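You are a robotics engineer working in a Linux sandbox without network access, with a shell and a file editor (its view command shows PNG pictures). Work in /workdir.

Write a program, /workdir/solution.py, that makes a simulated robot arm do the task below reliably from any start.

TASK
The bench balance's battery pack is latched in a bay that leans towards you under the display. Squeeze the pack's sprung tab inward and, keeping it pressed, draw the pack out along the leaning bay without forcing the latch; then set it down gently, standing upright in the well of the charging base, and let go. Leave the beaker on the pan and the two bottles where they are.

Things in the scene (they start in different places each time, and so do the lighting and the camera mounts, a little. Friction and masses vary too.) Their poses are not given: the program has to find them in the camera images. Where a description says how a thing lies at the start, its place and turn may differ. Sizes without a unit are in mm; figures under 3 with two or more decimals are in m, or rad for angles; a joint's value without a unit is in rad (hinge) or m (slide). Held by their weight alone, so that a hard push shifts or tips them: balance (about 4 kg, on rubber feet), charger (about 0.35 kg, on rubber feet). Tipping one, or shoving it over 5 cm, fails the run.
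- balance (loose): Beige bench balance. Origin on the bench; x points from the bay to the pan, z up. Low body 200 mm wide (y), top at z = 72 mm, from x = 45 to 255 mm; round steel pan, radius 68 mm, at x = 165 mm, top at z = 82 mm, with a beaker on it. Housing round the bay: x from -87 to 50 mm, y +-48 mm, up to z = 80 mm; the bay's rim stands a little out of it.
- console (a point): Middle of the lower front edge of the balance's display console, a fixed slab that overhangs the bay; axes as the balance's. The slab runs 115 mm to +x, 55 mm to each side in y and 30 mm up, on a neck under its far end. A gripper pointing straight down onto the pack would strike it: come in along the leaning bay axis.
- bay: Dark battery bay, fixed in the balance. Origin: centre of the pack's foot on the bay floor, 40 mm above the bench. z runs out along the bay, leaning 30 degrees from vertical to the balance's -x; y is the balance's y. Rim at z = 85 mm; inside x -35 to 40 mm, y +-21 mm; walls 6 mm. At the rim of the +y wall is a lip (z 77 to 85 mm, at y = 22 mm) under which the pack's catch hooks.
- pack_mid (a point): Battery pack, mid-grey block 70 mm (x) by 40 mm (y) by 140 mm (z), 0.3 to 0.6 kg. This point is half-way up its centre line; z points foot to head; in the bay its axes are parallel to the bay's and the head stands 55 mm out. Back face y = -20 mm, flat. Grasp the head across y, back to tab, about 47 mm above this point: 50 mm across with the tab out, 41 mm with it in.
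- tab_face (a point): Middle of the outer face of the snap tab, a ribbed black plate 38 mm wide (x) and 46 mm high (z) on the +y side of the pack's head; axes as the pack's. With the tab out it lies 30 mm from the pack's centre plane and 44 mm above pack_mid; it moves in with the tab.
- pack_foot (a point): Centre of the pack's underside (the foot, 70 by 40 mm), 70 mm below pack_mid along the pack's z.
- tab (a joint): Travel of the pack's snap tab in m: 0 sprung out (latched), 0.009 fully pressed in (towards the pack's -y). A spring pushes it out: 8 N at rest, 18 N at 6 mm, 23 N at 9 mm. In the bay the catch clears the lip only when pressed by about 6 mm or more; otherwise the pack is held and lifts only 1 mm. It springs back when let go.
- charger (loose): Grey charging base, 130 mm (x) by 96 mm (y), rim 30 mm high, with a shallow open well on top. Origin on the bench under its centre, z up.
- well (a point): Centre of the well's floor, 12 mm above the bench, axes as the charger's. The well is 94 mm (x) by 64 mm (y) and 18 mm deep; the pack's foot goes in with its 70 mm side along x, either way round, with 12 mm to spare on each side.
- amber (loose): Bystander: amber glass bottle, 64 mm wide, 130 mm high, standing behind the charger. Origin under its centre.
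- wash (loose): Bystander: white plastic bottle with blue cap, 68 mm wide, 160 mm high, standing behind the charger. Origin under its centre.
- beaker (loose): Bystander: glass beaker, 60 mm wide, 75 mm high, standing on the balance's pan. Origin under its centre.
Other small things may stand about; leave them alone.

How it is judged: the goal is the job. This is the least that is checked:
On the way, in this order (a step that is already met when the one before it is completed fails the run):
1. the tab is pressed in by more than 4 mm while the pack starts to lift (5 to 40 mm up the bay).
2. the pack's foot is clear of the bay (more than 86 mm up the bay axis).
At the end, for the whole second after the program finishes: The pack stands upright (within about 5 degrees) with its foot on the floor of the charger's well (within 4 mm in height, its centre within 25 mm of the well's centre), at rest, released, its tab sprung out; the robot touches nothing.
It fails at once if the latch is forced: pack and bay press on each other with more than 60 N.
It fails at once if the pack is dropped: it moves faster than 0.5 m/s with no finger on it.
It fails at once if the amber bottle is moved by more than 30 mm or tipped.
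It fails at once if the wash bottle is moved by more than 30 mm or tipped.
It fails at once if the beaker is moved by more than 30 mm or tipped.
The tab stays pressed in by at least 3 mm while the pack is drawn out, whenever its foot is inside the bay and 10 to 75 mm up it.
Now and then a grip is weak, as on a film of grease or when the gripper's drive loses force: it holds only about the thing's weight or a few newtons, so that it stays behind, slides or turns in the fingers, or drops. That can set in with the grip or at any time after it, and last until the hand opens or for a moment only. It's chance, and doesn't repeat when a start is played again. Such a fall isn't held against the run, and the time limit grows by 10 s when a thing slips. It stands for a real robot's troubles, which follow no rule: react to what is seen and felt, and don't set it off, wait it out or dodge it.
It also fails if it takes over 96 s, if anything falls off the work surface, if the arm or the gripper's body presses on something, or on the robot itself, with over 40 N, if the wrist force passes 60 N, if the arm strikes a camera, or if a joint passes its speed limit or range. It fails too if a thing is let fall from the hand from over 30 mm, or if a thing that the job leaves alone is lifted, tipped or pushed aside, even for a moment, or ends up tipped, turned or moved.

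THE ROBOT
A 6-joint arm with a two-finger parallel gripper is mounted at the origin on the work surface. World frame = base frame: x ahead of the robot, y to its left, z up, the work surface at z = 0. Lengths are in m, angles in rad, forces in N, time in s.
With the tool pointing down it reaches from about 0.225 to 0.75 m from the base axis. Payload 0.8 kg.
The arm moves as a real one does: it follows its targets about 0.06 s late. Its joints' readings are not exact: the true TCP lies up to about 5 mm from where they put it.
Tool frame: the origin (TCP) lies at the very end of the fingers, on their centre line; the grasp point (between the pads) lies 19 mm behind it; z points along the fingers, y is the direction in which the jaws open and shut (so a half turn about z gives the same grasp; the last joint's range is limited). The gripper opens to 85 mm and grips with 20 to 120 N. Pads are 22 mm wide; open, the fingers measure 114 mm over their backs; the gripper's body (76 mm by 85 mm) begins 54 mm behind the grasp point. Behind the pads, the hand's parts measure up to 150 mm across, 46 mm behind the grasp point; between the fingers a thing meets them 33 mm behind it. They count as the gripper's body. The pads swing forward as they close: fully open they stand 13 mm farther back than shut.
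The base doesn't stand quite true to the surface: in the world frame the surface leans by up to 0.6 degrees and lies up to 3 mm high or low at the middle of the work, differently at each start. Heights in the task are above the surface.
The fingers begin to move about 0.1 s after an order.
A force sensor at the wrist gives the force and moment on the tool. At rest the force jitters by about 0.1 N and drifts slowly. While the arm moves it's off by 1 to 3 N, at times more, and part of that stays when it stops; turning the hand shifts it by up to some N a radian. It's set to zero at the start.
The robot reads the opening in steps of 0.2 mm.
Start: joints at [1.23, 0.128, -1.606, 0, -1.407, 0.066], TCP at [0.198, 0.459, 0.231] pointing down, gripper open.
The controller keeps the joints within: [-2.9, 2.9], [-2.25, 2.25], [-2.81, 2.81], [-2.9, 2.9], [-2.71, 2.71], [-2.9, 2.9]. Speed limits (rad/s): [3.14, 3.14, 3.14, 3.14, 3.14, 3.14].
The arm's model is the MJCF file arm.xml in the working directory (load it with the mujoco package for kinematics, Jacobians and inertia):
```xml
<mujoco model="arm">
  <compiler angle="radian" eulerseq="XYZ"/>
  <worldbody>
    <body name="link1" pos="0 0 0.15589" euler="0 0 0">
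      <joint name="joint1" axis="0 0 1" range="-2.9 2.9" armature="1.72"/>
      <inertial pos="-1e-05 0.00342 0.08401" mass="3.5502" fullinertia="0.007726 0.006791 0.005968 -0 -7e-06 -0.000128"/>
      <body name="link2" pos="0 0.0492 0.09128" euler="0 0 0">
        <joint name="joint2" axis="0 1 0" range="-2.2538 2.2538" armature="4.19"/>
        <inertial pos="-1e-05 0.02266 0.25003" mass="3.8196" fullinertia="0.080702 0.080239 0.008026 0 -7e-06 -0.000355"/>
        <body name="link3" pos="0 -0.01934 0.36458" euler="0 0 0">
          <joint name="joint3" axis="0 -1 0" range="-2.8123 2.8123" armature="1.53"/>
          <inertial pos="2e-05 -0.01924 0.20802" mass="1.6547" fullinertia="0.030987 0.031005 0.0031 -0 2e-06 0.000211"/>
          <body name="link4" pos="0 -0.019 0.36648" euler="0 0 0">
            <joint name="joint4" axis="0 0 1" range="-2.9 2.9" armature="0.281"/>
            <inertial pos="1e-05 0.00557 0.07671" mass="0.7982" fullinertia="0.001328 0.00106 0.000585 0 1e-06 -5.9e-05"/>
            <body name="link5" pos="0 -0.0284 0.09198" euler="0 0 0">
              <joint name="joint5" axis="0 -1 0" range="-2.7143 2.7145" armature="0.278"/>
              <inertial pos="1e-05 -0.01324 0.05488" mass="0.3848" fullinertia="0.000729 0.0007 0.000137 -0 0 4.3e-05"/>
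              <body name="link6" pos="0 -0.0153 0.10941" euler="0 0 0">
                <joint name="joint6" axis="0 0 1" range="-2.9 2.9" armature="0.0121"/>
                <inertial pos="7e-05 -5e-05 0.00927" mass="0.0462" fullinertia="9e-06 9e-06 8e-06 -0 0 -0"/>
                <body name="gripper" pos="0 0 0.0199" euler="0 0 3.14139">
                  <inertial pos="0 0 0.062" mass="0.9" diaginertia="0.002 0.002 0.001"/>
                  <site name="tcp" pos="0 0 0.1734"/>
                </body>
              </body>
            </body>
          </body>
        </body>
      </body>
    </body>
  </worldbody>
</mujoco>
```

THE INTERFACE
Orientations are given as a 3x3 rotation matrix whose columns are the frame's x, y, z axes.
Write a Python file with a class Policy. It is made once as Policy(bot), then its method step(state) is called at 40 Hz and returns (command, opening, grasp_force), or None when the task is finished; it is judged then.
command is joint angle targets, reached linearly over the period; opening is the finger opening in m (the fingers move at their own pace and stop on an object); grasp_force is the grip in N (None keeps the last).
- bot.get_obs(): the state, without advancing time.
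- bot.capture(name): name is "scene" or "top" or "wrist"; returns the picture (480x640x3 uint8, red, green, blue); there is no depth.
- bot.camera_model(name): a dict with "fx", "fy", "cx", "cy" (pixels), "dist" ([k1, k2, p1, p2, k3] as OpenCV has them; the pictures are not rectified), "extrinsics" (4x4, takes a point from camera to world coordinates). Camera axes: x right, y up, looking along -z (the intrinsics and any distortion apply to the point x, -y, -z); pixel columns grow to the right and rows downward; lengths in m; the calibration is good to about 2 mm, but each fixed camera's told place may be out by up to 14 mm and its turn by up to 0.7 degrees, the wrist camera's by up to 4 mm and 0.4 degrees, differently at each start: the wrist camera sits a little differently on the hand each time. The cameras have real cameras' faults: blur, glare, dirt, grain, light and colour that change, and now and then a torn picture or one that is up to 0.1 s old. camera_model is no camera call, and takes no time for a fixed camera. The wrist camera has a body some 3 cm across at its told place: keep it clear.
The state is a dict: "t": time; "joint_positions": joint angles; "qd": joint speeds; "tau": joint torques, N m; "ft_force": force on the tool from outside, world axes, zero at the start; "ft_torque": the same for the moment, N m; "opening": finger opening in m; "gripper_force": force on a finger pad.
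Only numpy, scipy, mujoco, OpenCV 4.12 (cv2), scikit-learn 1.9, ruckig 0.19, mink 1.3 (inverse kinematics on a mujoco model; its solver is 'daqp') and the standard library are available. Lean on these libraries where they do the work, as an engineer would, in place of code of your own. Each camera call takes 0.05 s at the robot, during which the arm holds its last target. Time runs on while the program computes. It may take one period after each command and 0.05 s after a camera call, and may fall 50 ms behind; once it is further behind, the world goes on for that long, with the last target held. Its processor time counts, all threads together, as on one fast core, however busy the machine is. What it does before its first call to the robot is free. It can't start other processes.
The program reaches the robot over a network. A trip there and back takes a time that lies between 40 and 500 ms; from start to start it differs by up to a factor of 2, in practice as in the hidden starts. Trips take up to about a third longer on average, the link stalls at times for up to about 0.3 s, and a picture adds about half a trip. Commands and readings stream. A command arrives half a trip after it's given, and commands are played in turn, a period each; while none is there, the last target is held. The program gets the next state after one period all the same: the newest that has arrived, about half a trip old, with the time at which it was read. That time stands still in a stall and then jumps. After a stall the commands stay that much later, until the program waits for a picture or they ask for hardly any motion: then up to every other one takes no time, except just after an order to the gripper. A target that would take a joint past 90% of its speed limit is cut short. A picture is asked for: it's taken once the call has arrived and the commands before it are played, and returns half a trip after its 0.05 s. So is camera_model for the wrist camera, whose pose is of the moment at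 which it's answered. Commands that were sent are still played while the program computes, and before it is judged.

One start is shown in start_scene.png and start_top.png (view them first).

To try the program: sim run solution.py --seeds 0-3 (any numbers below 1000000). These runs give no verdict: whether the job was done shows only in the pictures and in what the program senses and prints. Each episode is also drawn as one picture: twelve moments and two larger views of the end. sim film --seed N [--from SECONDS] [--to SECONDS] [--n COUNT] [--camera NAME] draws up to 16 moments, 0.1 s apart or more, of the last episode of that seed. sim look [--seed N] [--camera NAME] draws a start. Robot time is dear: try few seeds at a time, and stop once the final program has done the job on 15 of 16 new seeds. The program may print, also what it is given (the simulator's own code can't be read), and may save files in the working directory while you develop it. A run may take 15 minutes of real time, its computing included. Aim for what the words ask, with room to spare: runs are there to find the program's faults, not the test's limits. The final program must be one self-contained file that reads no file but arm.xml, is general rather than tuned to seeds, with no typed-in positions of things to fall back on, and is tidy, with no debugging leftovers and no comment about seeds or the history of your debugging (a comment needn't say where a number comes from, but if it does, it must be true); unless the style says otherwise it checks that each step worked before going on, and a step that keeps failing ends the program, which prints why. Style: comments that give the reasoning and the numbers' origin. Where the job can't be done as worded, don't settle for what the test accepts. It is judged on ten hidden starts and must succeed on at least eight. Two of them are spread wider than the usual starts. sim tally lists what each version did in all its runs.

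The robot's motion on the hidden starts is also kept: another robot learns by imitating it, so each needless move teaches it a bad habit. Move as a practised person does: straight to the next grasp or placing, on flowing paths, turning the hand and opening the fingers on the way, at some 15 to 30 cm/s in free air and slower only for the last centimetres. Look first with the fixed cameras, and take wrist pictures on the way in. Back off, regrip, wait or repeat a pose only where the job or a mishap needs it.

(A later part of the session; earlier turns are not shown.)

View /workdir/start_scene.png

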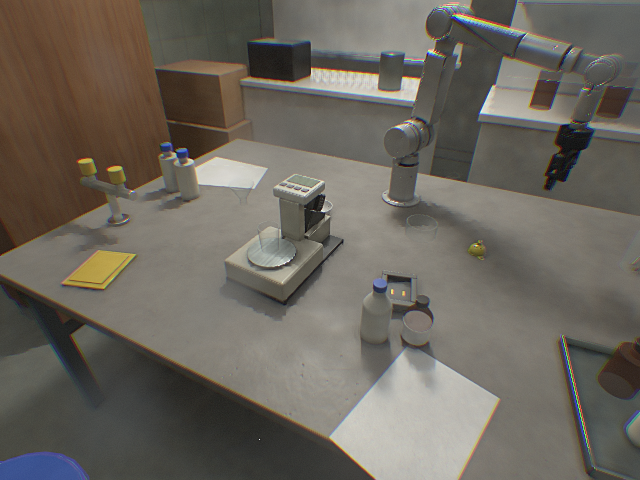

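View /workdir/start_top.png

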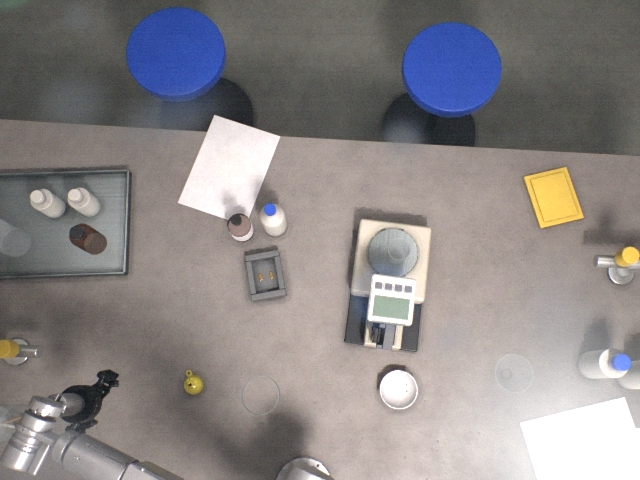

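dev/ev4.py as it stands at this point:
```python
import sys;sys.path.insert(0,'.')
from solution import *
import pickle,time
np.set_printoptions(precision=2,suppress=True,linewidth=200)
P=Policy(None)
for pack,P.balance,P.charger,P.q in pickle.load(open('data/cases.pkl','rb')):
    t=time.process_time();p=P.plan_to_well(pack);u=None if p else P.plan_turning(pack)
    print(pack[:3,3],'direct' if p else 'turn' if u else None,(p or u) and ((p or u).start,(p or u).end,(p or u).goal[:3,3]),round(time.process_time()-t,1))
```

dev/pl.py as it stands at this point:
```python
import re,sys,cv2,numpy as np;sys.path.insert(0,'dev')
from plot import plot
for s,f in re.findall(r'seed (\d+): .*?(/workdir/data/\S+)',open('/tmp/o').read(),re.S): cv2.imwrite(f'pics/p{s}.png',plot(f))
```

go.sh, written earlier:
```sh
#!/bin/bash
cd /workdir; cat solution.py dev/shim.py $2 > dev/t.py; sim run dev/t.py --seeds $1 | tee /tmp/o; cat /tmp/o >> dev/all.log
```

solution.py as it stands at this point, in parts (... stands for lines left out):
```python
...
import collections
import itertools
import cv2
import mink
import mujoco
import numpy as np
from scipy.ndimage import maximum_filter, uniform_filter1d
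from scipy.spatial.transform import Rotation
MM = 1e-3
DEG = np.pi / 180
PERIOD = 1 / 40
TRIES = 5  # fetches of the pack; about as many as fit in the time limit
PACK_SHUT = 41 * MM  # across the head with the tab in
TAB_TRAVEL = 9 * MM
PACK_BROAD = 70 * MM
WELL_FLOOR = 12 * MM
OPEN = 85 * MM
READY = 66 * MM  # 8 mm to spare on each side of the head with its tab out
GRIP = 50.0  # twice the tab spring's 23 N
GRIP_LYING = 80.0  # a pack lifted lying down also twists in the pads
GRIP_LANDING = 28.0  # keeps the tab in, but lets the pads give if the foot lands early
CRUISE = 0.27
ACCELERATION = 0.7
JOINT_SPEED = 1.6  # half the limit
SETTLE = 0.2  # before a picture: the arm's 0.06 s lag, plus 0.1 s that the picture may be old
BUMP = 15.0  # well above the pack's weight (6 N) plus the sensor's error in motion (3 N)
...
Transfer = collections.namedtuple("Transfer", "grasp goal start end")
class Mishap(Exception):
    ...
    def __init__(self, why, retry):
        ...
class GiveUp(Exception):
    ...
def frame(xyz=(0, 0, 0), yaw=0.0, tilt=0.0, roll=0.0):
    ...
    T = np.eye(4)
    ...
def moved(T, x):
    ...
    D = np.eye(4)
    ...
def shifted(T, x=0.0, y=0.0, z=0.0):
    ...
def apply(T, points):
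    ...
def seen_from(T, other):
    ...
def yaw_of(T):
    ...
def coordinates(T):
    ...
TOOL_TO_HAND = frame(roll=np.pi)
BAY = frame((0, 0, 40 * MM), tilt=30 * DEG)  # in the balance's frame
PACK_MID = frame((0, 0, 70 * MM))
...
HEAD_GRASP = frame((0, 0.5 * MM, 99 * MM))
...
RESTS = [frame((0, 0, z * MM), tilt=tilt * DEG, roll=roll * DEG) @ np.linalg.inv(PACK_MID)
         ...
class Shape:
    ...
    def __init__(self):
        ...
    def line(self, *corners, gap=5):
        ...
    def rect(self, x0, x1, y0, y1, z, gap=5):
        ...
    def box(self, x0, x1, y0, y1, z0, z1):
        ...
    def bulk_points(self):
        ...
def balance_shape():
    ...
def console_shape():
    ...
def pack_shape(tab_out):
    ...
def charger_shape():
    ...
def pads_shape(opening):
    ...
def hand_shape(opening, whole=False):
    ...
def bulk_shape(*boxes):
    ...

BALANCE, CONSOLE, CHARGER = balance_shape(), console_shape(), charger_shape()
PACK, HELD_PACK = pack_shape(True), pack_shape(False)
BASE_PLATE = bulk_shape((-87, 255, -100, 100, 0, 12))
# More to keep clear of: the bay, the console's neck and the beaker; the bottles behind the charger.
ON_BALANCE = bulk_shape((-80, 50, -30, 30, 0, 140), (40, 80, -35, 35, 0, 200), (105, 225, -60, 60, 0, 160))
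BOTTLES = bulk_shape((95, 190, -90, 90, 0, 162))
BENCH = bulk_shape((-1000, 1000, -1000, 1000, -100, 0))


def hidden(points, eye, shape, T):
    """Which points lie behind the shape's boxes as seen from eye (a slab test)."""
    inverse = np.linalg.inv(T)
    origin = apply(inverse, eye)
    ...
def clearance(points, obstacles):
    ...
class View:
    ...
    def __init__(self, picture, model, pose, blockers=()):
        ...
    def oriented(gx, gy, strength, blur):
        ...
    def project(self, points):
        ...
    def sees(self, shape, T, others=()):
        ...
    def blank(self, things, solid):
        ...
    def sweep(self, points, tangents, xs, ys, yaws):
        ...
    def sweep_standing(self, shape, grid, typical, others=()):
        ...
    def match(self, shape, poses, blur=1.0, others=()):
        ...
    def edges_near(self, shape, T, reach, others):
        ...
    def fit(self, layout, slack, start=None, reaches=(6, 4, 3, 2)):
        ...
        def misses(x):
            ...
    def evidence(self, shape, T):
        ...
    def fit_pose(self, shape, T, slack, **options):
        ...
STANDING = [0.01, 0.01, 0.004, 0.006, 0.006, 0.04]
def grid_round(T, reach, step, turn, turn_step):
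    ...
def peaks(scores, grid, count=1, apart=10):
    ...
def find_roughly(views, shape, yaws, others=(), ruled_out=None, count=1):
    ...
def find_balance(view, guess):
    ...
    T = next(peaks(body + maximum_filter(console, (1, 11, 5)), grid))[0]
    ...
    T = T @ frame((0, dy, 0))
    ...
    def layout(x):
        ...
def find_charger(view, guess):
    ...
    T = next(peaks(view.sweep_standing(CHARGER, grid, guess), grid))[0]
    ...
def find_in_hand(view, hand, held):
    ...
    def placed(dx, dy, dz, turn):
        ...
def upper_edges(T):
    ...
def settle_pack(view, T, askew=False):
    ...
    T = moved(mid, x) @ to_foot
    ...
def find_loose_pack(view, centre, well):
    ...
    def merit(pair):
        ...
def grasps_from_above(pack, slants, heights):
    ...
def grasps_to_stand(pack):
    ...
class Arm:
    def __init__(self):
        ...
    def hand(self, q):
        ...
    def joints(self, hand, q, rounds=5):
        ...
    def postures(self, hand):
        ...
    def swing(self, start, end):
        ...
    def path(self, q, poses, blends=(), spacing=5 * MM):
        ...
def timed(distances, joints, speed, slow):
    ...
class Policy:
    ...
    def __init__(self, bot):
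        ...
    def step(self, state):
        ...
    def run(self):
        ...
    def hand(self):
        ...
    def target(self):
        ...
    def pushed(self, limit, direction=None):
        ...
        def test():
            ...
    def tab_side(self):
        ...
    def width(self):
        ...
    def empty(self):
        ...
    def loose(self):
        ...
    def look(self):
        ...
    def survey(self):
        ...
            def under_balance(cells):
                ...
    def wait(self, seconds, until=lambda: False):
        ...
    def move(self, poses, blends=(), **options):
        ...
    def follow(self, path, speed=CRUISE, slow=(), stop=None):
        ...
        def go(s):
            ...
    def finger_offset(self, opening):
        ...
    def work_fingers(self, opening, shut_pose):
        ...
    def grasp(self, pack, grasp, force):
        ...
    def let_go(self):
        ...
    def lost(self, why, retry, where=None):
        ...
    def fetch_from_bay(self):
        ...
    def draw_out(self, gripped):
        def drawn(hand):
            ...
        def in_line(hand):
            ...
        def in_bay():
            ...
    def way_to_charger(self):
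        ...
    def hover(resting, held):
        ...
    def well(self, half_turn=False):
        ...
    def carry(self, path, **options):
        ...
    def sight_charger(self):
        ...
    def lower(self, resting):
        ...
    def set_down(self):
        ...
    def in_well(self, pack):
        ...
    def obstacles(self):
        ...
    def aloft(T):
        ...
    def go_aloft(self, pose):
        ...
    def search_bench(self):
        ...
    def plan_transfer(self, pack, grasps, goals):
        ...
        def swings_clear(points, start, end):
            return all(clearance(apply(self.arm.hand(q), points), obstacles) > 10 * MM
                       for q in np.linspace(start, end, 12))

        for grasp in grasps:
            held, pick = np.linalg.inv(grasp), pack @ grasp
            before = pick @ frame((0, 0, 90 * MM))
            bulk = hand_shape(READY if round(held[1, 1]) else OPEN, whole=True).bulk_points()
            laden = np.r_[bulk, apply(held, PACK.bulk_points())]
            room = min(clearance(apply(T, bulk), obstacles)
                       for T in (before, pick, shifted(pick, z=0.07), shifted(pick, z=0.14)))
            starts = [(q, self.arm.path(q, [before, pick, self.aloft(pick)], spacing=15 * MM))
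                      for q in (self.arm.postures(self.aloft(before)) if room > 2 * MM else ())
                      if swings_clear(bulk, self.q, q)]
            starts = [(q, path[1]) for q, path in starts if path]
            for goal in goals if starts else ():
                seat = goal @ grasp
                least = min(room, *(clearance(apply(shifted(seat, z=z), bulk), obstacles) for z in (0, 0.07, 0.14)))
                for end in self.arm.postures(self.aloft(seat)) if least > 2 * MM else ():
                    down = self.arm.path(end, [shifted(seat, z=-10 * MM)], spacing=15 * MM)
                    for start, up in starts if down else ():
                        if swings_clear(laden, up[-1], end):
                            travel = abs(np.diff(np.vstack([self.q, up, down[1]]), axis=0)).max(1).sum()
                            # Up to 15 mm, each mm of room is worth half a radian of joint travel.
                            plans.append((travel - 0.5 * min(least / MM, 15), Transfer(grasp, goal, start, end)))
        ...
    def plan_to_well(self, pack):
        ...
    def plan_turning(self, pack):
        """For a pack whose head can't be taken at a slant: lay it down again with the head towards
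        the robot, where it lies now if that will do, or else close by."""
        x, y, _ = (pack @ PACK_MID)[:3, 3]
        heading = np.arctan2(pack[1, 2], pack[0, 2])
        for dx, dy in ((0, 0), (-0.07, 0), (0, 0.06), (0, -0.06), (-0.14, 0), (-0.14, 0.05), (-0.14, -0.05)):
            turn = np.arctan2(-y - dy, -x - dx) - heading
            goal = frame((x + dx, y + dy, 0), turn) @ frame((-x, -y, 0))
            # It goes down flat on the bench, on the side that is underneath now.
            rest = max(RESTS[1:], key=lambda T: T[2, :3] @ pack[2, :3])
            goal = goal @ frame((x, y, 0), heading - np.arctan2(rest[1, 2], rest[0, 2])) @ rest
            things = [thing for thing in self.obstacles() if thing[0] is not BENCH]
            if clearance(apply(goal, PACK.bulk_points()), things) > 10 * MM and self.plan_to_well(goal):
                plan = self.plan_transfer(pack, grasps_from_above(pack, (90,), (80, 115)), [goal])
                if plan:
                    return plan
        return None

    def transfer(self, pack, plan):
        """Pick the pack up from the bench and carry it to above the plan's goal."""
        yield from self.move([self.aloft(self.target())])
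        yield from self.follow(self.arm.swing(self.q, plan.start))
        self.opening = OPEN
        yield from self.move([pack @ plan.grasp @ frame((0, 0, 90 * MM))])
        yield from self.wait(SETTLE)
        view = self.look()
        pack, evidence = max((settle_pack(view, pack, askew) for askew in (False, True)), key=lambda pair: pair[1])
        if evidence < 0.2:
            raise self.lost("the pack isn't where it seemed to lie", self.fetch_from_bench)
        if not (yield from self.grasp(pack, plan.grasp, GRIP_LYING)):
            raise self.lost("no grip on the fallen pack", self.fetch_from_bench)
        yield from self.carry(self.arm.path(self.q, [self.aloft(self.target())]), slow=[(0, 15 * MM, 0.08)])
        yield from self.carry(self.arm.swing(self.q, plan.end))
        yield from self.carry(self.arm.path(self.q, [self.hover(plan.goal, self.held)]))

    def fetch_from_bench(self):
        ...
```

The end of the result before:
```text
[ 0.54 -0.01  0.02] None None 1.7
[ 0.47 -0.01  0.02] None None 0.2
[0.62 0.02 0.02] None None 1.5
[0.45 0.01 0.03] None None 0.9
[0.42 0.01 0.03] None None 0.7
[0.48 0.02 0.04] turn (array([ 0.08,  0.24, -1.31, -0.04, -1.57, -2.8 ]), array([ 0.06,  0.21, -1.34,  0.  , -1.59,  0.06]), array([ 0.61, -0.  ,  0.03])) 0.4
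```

```bash
cd /workdir; cat > dev/ev5.py <<'E'
import sys;sys.path.insert(0,'.')
from solution import *
import pickle,time
np.set_printoptions(precision=2,suppress=True,linewidth=200)
P=Policy(None);arm=P.arm
for pack,P.balance,P.charger,P.q in pickle.load(open('data/cases.pkl','rb')):
  print(pack[:3,3])
  for g in grasps_from_above(pack,(90,),(80,115)):
    pick=pack@g;before=pick@frame((0,0,.09));bulk=hand_shape(READY if round(np.linalg.inv(g)[1,1]) else OPEN,True).bulk_points()
    print('  v',[round(clearance(apply(T,bulk),P.obstacles())*1e3) for T in(before,pick,shifted(pick,z=.07),shifted(pick,z=.14))],[(q,bool(arm.path(q,[before,pick,P.aloft(pick)],spacing=.015))) for q in arm.postures(P.aloft(before))])
  c=(pack@PACK_MID)[:3,3];pack=frame(c,np.pi)@frame(-c)@pack
  for g in grasps_to_stand(pack):
    pick=pack@g;before=pick@frame((0,0,.09))
    print('  s',[(q,bool(arm.path(q,[before,pick,P.aloft(pick)],spacing=.015))) for q in arm.postures(P.aloft(before))],[[bool(arm.path(q,[w@g],spacing=.015)) for q in arm.postures(P.aloft(w@g))] for w in(P.well(),P.well(True))])
E
python dev/ev5.py
```

```text
[ 0.54 -0.01  0.02]
  v [61, 19, 59, 80] [(array([ 0.04,  0.31, -1.23, -0.02, -1.48,  0.13]), True)]
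  v [61, 19, 59, 80] []
  v [55, 23, 54, 74] [(array([ 0.03,  0.41, -1.1 , -0.02, -1.51,  0.12]), True)]
  v [55, 23, 54, 74] []
  s [(array([ 0.13, -0.38, -2.05, -0.18, -0.83, -2.84]), False)] [[], [True, True]]
  s [(array([ 0.13, -0.38, -2.05, -0.18, -0.83,  0.3 ]), True)] [[], [True, True]]
  s [] [[], [True, True]]
  s [(array([ 0.08, -0.14, -1.76, -0.07, -1.12,  0.19]), True)] [[], [True, True]]
[ 0.47 -0.01  0.02]
  v [12, -2, -1, 24] [(array([ 0.02,  0.26, -1.29, -0.  , -1.62,  0.14]), True)]
  v [12, -2, -1, 24] []
  v [-13, -22, -22, -6] [(array([ 0.01,  0.36, -1.16, -0.  , -1.64,  0.13]), True)]
  v [-13, -22, -22, -6] []
  s [(array([ 0.22, -0.74, -2.33, -0.34, -0.8 , -2.66]), False)] [[True, True], [True, True]]
  s [(array([ 0.22, -0.74, -2.33, -0.34, -0.8 ,  0.49]), False)] [[True, True], [True, True]]
  s [(array([ 0.13, -0.48, -2.07, -0.15, -1.03, -2.84]), False)] [[True, True], [True, True]]
  s [(array([ 0.13, -0.48, -2.07, -0.15, -1.03,  0.3 ]), True)] [[True, True], [True, True]]
[0.62 0.02 0.02]
  v [62, 10, 53, 79] [(array([ 0.05,  0.59, -0.84, -0.01, -1.6 ,  0.28]), True)]
  v [62, 10, 53, 79] []
  v [62, 14, 57, 83] [(array([ 0.04,  0.73, -0.64, -0.01, -1.66,  0.26]), True)]
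  v [62, 14, 57, 83] []
  s [(array([ 0.25, -0.1 , -1.85, -0.42, -0.82, -2.48]), True)] [[True, True], []]
  s [(array([ 0.25, -0.1 , -1.85, -0.42, -0.82,  0.66]), True)] [[True, True], []]
  s [(array([ 0.18,  0.11, -1.53, -0.2 , -1.13, -2.69]), True)] [[True, True], []]
  s [(array([ 0.18,  0.11, -1.53, -0.2 , -1.13,  0.45]), True)] [[True, True], []]
[0.45 0.01 0.03]
  v [38, 10, 36, 36] [(array([ 0.07,  0.19, -1.37, -0.02, -1.58,  0.27]), True)]
  v [38, 10, 36, 36] []
  v [24, 1, 22, 27] [(array([ 0.06,  0.28, -1.26, -0.02, -1.59,  0.25]), True)]
  v [24, 1, 22, 27] []
  s [(array([ 0.37, -0.73, -2.33, -0.48, -0.91, -2.39]), True)] [[True, True], []]
  s [(array([ 0.37, -0.73, -2.33, -0.48, -0.91,  0.75]), True)] [[True, True], []]
  s [(array([ 0.24, -0.48, -2.07, -0.21, -1.09, -2.65]), True)] [[True, True], []]
  s [(array([ 0.24, -0.48, -2.07, -0.21, -1.09,  0.49]), True)] [[True, True], []]
[0.42 0.01 0.03]
  v [94, 33, 74, 132] [(array([-0.03,  0.06, -1.51,  0.01, -1.58,  0.77]), True)]
  v [94, 33, 74, 141] [(array([-0.03,  0.06, -1.51,  0.01, -1.58, -2.37]), True)]
  v [82, 15, 74, 111] [(array([-0.08,  0.13, -1.43,  0.01, -1.59,  0.72]), True)]
  v [94, 15, 74, 111] [(array([-0.08,  0.13, -1.43,  0.01, -1.59, -2.42]), True)]
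  s [(array([ 0.72, -0.4 , -2.17, -0.81, -1.4 , -1.46]), True), (array([ 0.52, -0.41, -2.04,  2.35,  1.36,  1.44]), True)] [[True], []]
  s [(array([ 0.72, -0.4 , -2.17, -0.81, -1.4 ,  1.68]), True), (array([ 0.52, -0.41, -2.04,  2.35,  1.36, -1.7 ]), True)] [[], []]
  s [(array([ 0.5 , -0.36, -2.02, -0.52, -1.36, -1.76]), True), (array([ 0.27, -0.37, -1.93,  2.67,  1.33,  1.13]), True)] [[False, False], []]
  s [(array([ 0.5 , -0.36, -2.02, -0.52, -1.36,  1.39]), True), (array([ 0.27, -0.37, -1.93,  2.67,  1.33, -2.01]), True)] [[False], []]
[0.48 0.02 0.04]
  v [57, 22, 45, 60] [(array([ 0.08,  0.24, -1.31, -0.04, -1.57,  0.34]), True)]
  v [57, 22, 45, 60] [(array([ 0.08,  0.24, -1.31, -0.04, -1.57, -2.8 ]), True)]
  v [54, 23, 46, 56] [(array([ 0.06,  0.33, -1.2 , -0.04, -1.59,  0.32]), True)]
  v [54, 23, 46, 56] [(array([ 0.06,  0.33, -1.2 , -0.04, -1.59, -2.82]), True)]
  s [(array([ 0.38, -0.6 , -2.25, -0.52, -0.9 , -2.29]), True)] [[True, True], []]
  s [(array([ 0.38, -0.6 , -2.25, -0.52, -0.9 ,  0.86]), True)] [[True, True], []]
  s [(array([ 0.24, -0.38, -1.99, -0.23, -1.09, -2.57]), True)] [[True, True], []]
  s [(array([ 0.24, -0.38, -1.99, -0.23, -1.09,  0.57]), True)] [[True, True], []]
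```

```bash
cd /workdir; python - <<'E'
s=open('solution.py').read()
i=s.index("        x, y, _ = (pack @ PACK_MID)");j=s.index("    def transfer(")
s=s[:i]+'''        middle = (pack @ PACK_MID)[:3, 3] * (1, 1, 0)
        rest = max(RESTS[1:], key=lambda T: T[2, :3] @ pack[2, :3])  # the same side stays underneath
        things = [thing for thing in self.obstacles() if thing[0] is not BENCH]
        shifts = ((0, 0), (-0.06, 0), (0, 0.06), (0, -0.06), (-0.06, 0.06), (-0.06, -0.06), (0.08, 0))
        # The head points a little to one side, as the last joint can't always make a full half turn.
        for (dx, dy), aside in itertools.product(shifts, (22 * DEG, -22 * DEG)):
            place = middle + (dx, dy, 0)
            goal = frame(place, np.arctan2(-place[1], -place[0]) + aside - np.arctan2(*rest[1::-1, 2])) @ rest
            if clearance(apply(goal, PACK.bulk_points()), things) > 8 * MM:
                plan = self.plan_transfer(pack, grasps_from_above(pack, (90,), (65, 90, 115)), [goal])
                if plan and self.plan_to_well(goal):
                    return plan
        return None

'''+s[j:]
s=s.replace("BENCH = bulk_shape((-1000, 1000, -1000, 1000, -100, 0))","BENCH = bulk_shape((-1000, 1000, -1000, 1000, -100, 0), (-90, 90, -110, 110, 0, 330))  # and the arm's base")
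s=s.replace('''                            # Up to 15 mm, each mm of room is worth half a radian of joint travel.
                            plans.append((travel - 0.5 * min(least / MM, 15), Transfer(grasp, goal, start, end)))''','''                            # Little joint travel, up to 15 mm of room, and a steep pick, which keeps
                            # the wrist above whatever else stands about.
                            cost = travel - 0.5 * min(least / MM, 15) - 10 * pick[2, 2]
                            plans.append((cost, Transfer(grasp, goal, start, end)))''')
open('solution.py','w').write(s)
E
python dev/ev4.py; dev/go.sh 10-12 dev/i_drop.py; python dev/pl.py
```

```text
[ 0.54 -0.01  0.02] turn (array([ 0.03,  0.41, -1.1 , -0.02, -1.51,  0.12]), array([ 0.02,  0.37, -1.15, -0.04, -1.72,  2.8 ]), array([0.67, 0.01, 0.02])) 0.8
[ 0.47 -0.01  0.02] None None 0.1
[0.62 0.02 0.02] turn (array([ 0.04,  0.73, -0.64, -0.01, -1.66,  0.26]), array([ 0.04,  0.66, -0.74, -0.04, -1.83,  2.79]), array([0.76, 0.03, 0.02])) 0.8
[0.45 0.01 0.03] turn (array([ 0.08,  0.14, -1.42, -0.02, -1.57,  0.27]), array([ 0.06,  0.18, -1.38,  0.  , -1.59,  2.82]), array([0.59, 0.03, 0.03])) 0.6
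[0.42 0.01 0.03] turn (array([-0.01,  0.03, -1.54,  0.01, -1.58,  0.8 ]), array([ 0.12,  0.04, -1.53, -0.  , -1.57,  2.83]), array([0.53, 0.05, 0.03])) 2.4
[0.48 0.02 0.04] turn (array([ 0.07,  0.26, -1.28, -0.04, -1.57,  0.33]), array([ 0.07,  0.18, -1.37, -0.  , -1.59, -2.68]), array([ 0.61, -0.03,  0.03])) 1.3
seed 10: stopped at 27.88 s: the force at the wrist passed 60 N (27.88 s, 2.98 s of it while the program computed)
  peaks (forces smoothed over 0.04 s; joint_speed as a share of its limit): {'wrist_N': 60.23, 'joint_speed': 0.5}
  printed:
    /workdir/data/r_1799221103555568.pkl
    find_balance [11.9 -9.   5.2  0.2 -0.4 -0.1] [-0.2  0.3  1.2  0.   0.   0. ] 0.84 0.75
    INJECT 8.6417
    At 10.0 s: the pack slipped from the fingers.
    find_loose_pack [519.4  -0.   32.8] [-10.   -0.4   0.2] 0.71
    find_charger [-5.7 -1.9 -0.7  0.  -0.  -0.1] 0.79
    in_well [ 11.3 393.7  33.5  32.3  85.1 -36.3]
    let_go t 27.6 foot [ 131.6  351.1   54.8  124.8    5.3 -124.8] [-0.8 -0.1  1.3]
seed 11: ran (14.09 s, 2.1 s of it while the program computed)
  peaks (forces smoothed over 0.04 s; joint_speed as a share of its limit): {'wrist_N': 6.29, 'joint_speed': 0.34}
  printed:
    /workdir/data/r_1799221103399866.pkl
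    find_balance [ 9.3  7.9 -2.4 -0.3 -0.1 -0.8] [ 1.1 -0.2 -0.  -0.   0.  -0. ] 0.96 0.48
    INJECT 8.4583
    At 9.7 s: the pack slipped from the fingers.
    find_charger [ -7.5 -10.8  -3.4   0.   -0.   -0.3] 0.64
    find_loose_pack [468.6 -22.8  17.2] [ 0.  10.  -0.1] 0.76
    in_well [-22.8  89.3  20.6  65.1  76.8  75.8]
    Giving up: the pack lies where the hand can't take it.
seed 12: ran (47.59 s, 3.02 s of it while the program computed)
  peaks (forces smoothed over 0.04 s; joint_speed as a share of its limit): {'wrist_N': 9.5, 'joint_speed': 0.52}
  printed:
    /workdir/data/r_1799221103606576.pkl
    find_balance [  0.1 -14.7   2.7  -0.4  -0.2   1.4] [ 0.4 -0.1  0.3  0.  -0.   0. ] 0.84 0.67
    INJECT 9.2583
    At 10.5 s: the pack slipped from the fingers.
    find_loose_pack [623.2  15.6  17.1] [-0.2 -9.9  1.1] 0.58
    find_charger [ 6.9 -7.4 -0.  -0.   0.  -1.1] 0.6
    in_well [ 243.5 -307.4   17.1  -65.7   61.9  -67.7]
    let_go t 28.3 foot [ 367.4 -258.6   25.4  -43.8  -90.6  100.6] [-1.9 -0.4  0.1]
    find_in_hand [ 0.6 -2.7 -0.4 -0.9  0.   0. ] 0.56
    let_go t 44.2 foot [ 0.2  0.3  9.5  0.1 -0.  -0. ] [-1.2 -0.9 -0.1]
    settle [ 0.1  3.3 -1.9  0.3 -0.7  0.6] 0.88
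    in_well [ 0.1  3.3 10.1  0.3 -0.7  0.6]
    Done: the pack stands in the well.
seed 10 drawn, picture: /workdir/pics/film_35_10.png
seed 11 drawn, picture: /workdir/pics/film_35_11.png
seed 12 drawn, picture: /workdir/pics/film_35_12.png
3 run
Traceback (most recent call last):
  File "/workdir/dev/pl.py", line 3, in <module>
    for s,f in re.findall(r'seed (\d+): .*?(/workdir/data/\S+)',open('/tmp/o').read(),re.S): cv2.imwrite(f'pics/p{s}.png',plot(f))
                                                                                                                          ~~~~^^^
  File "/workdir/dev/plot.py", line 3, in plot
    d=pickle.load(open(f,'rb'));L=[l for l in d['log'] if t0<=l['st']['t']<=t1 and l['cmd'] is not None];t=np.array([l['st']['t'] for l in L])
                  ~~~~^^^^^^^^
FileNotFoundError: [Errno 2] No such file or directory: '/workdir/data/r_1799221103555568.pkl'
```

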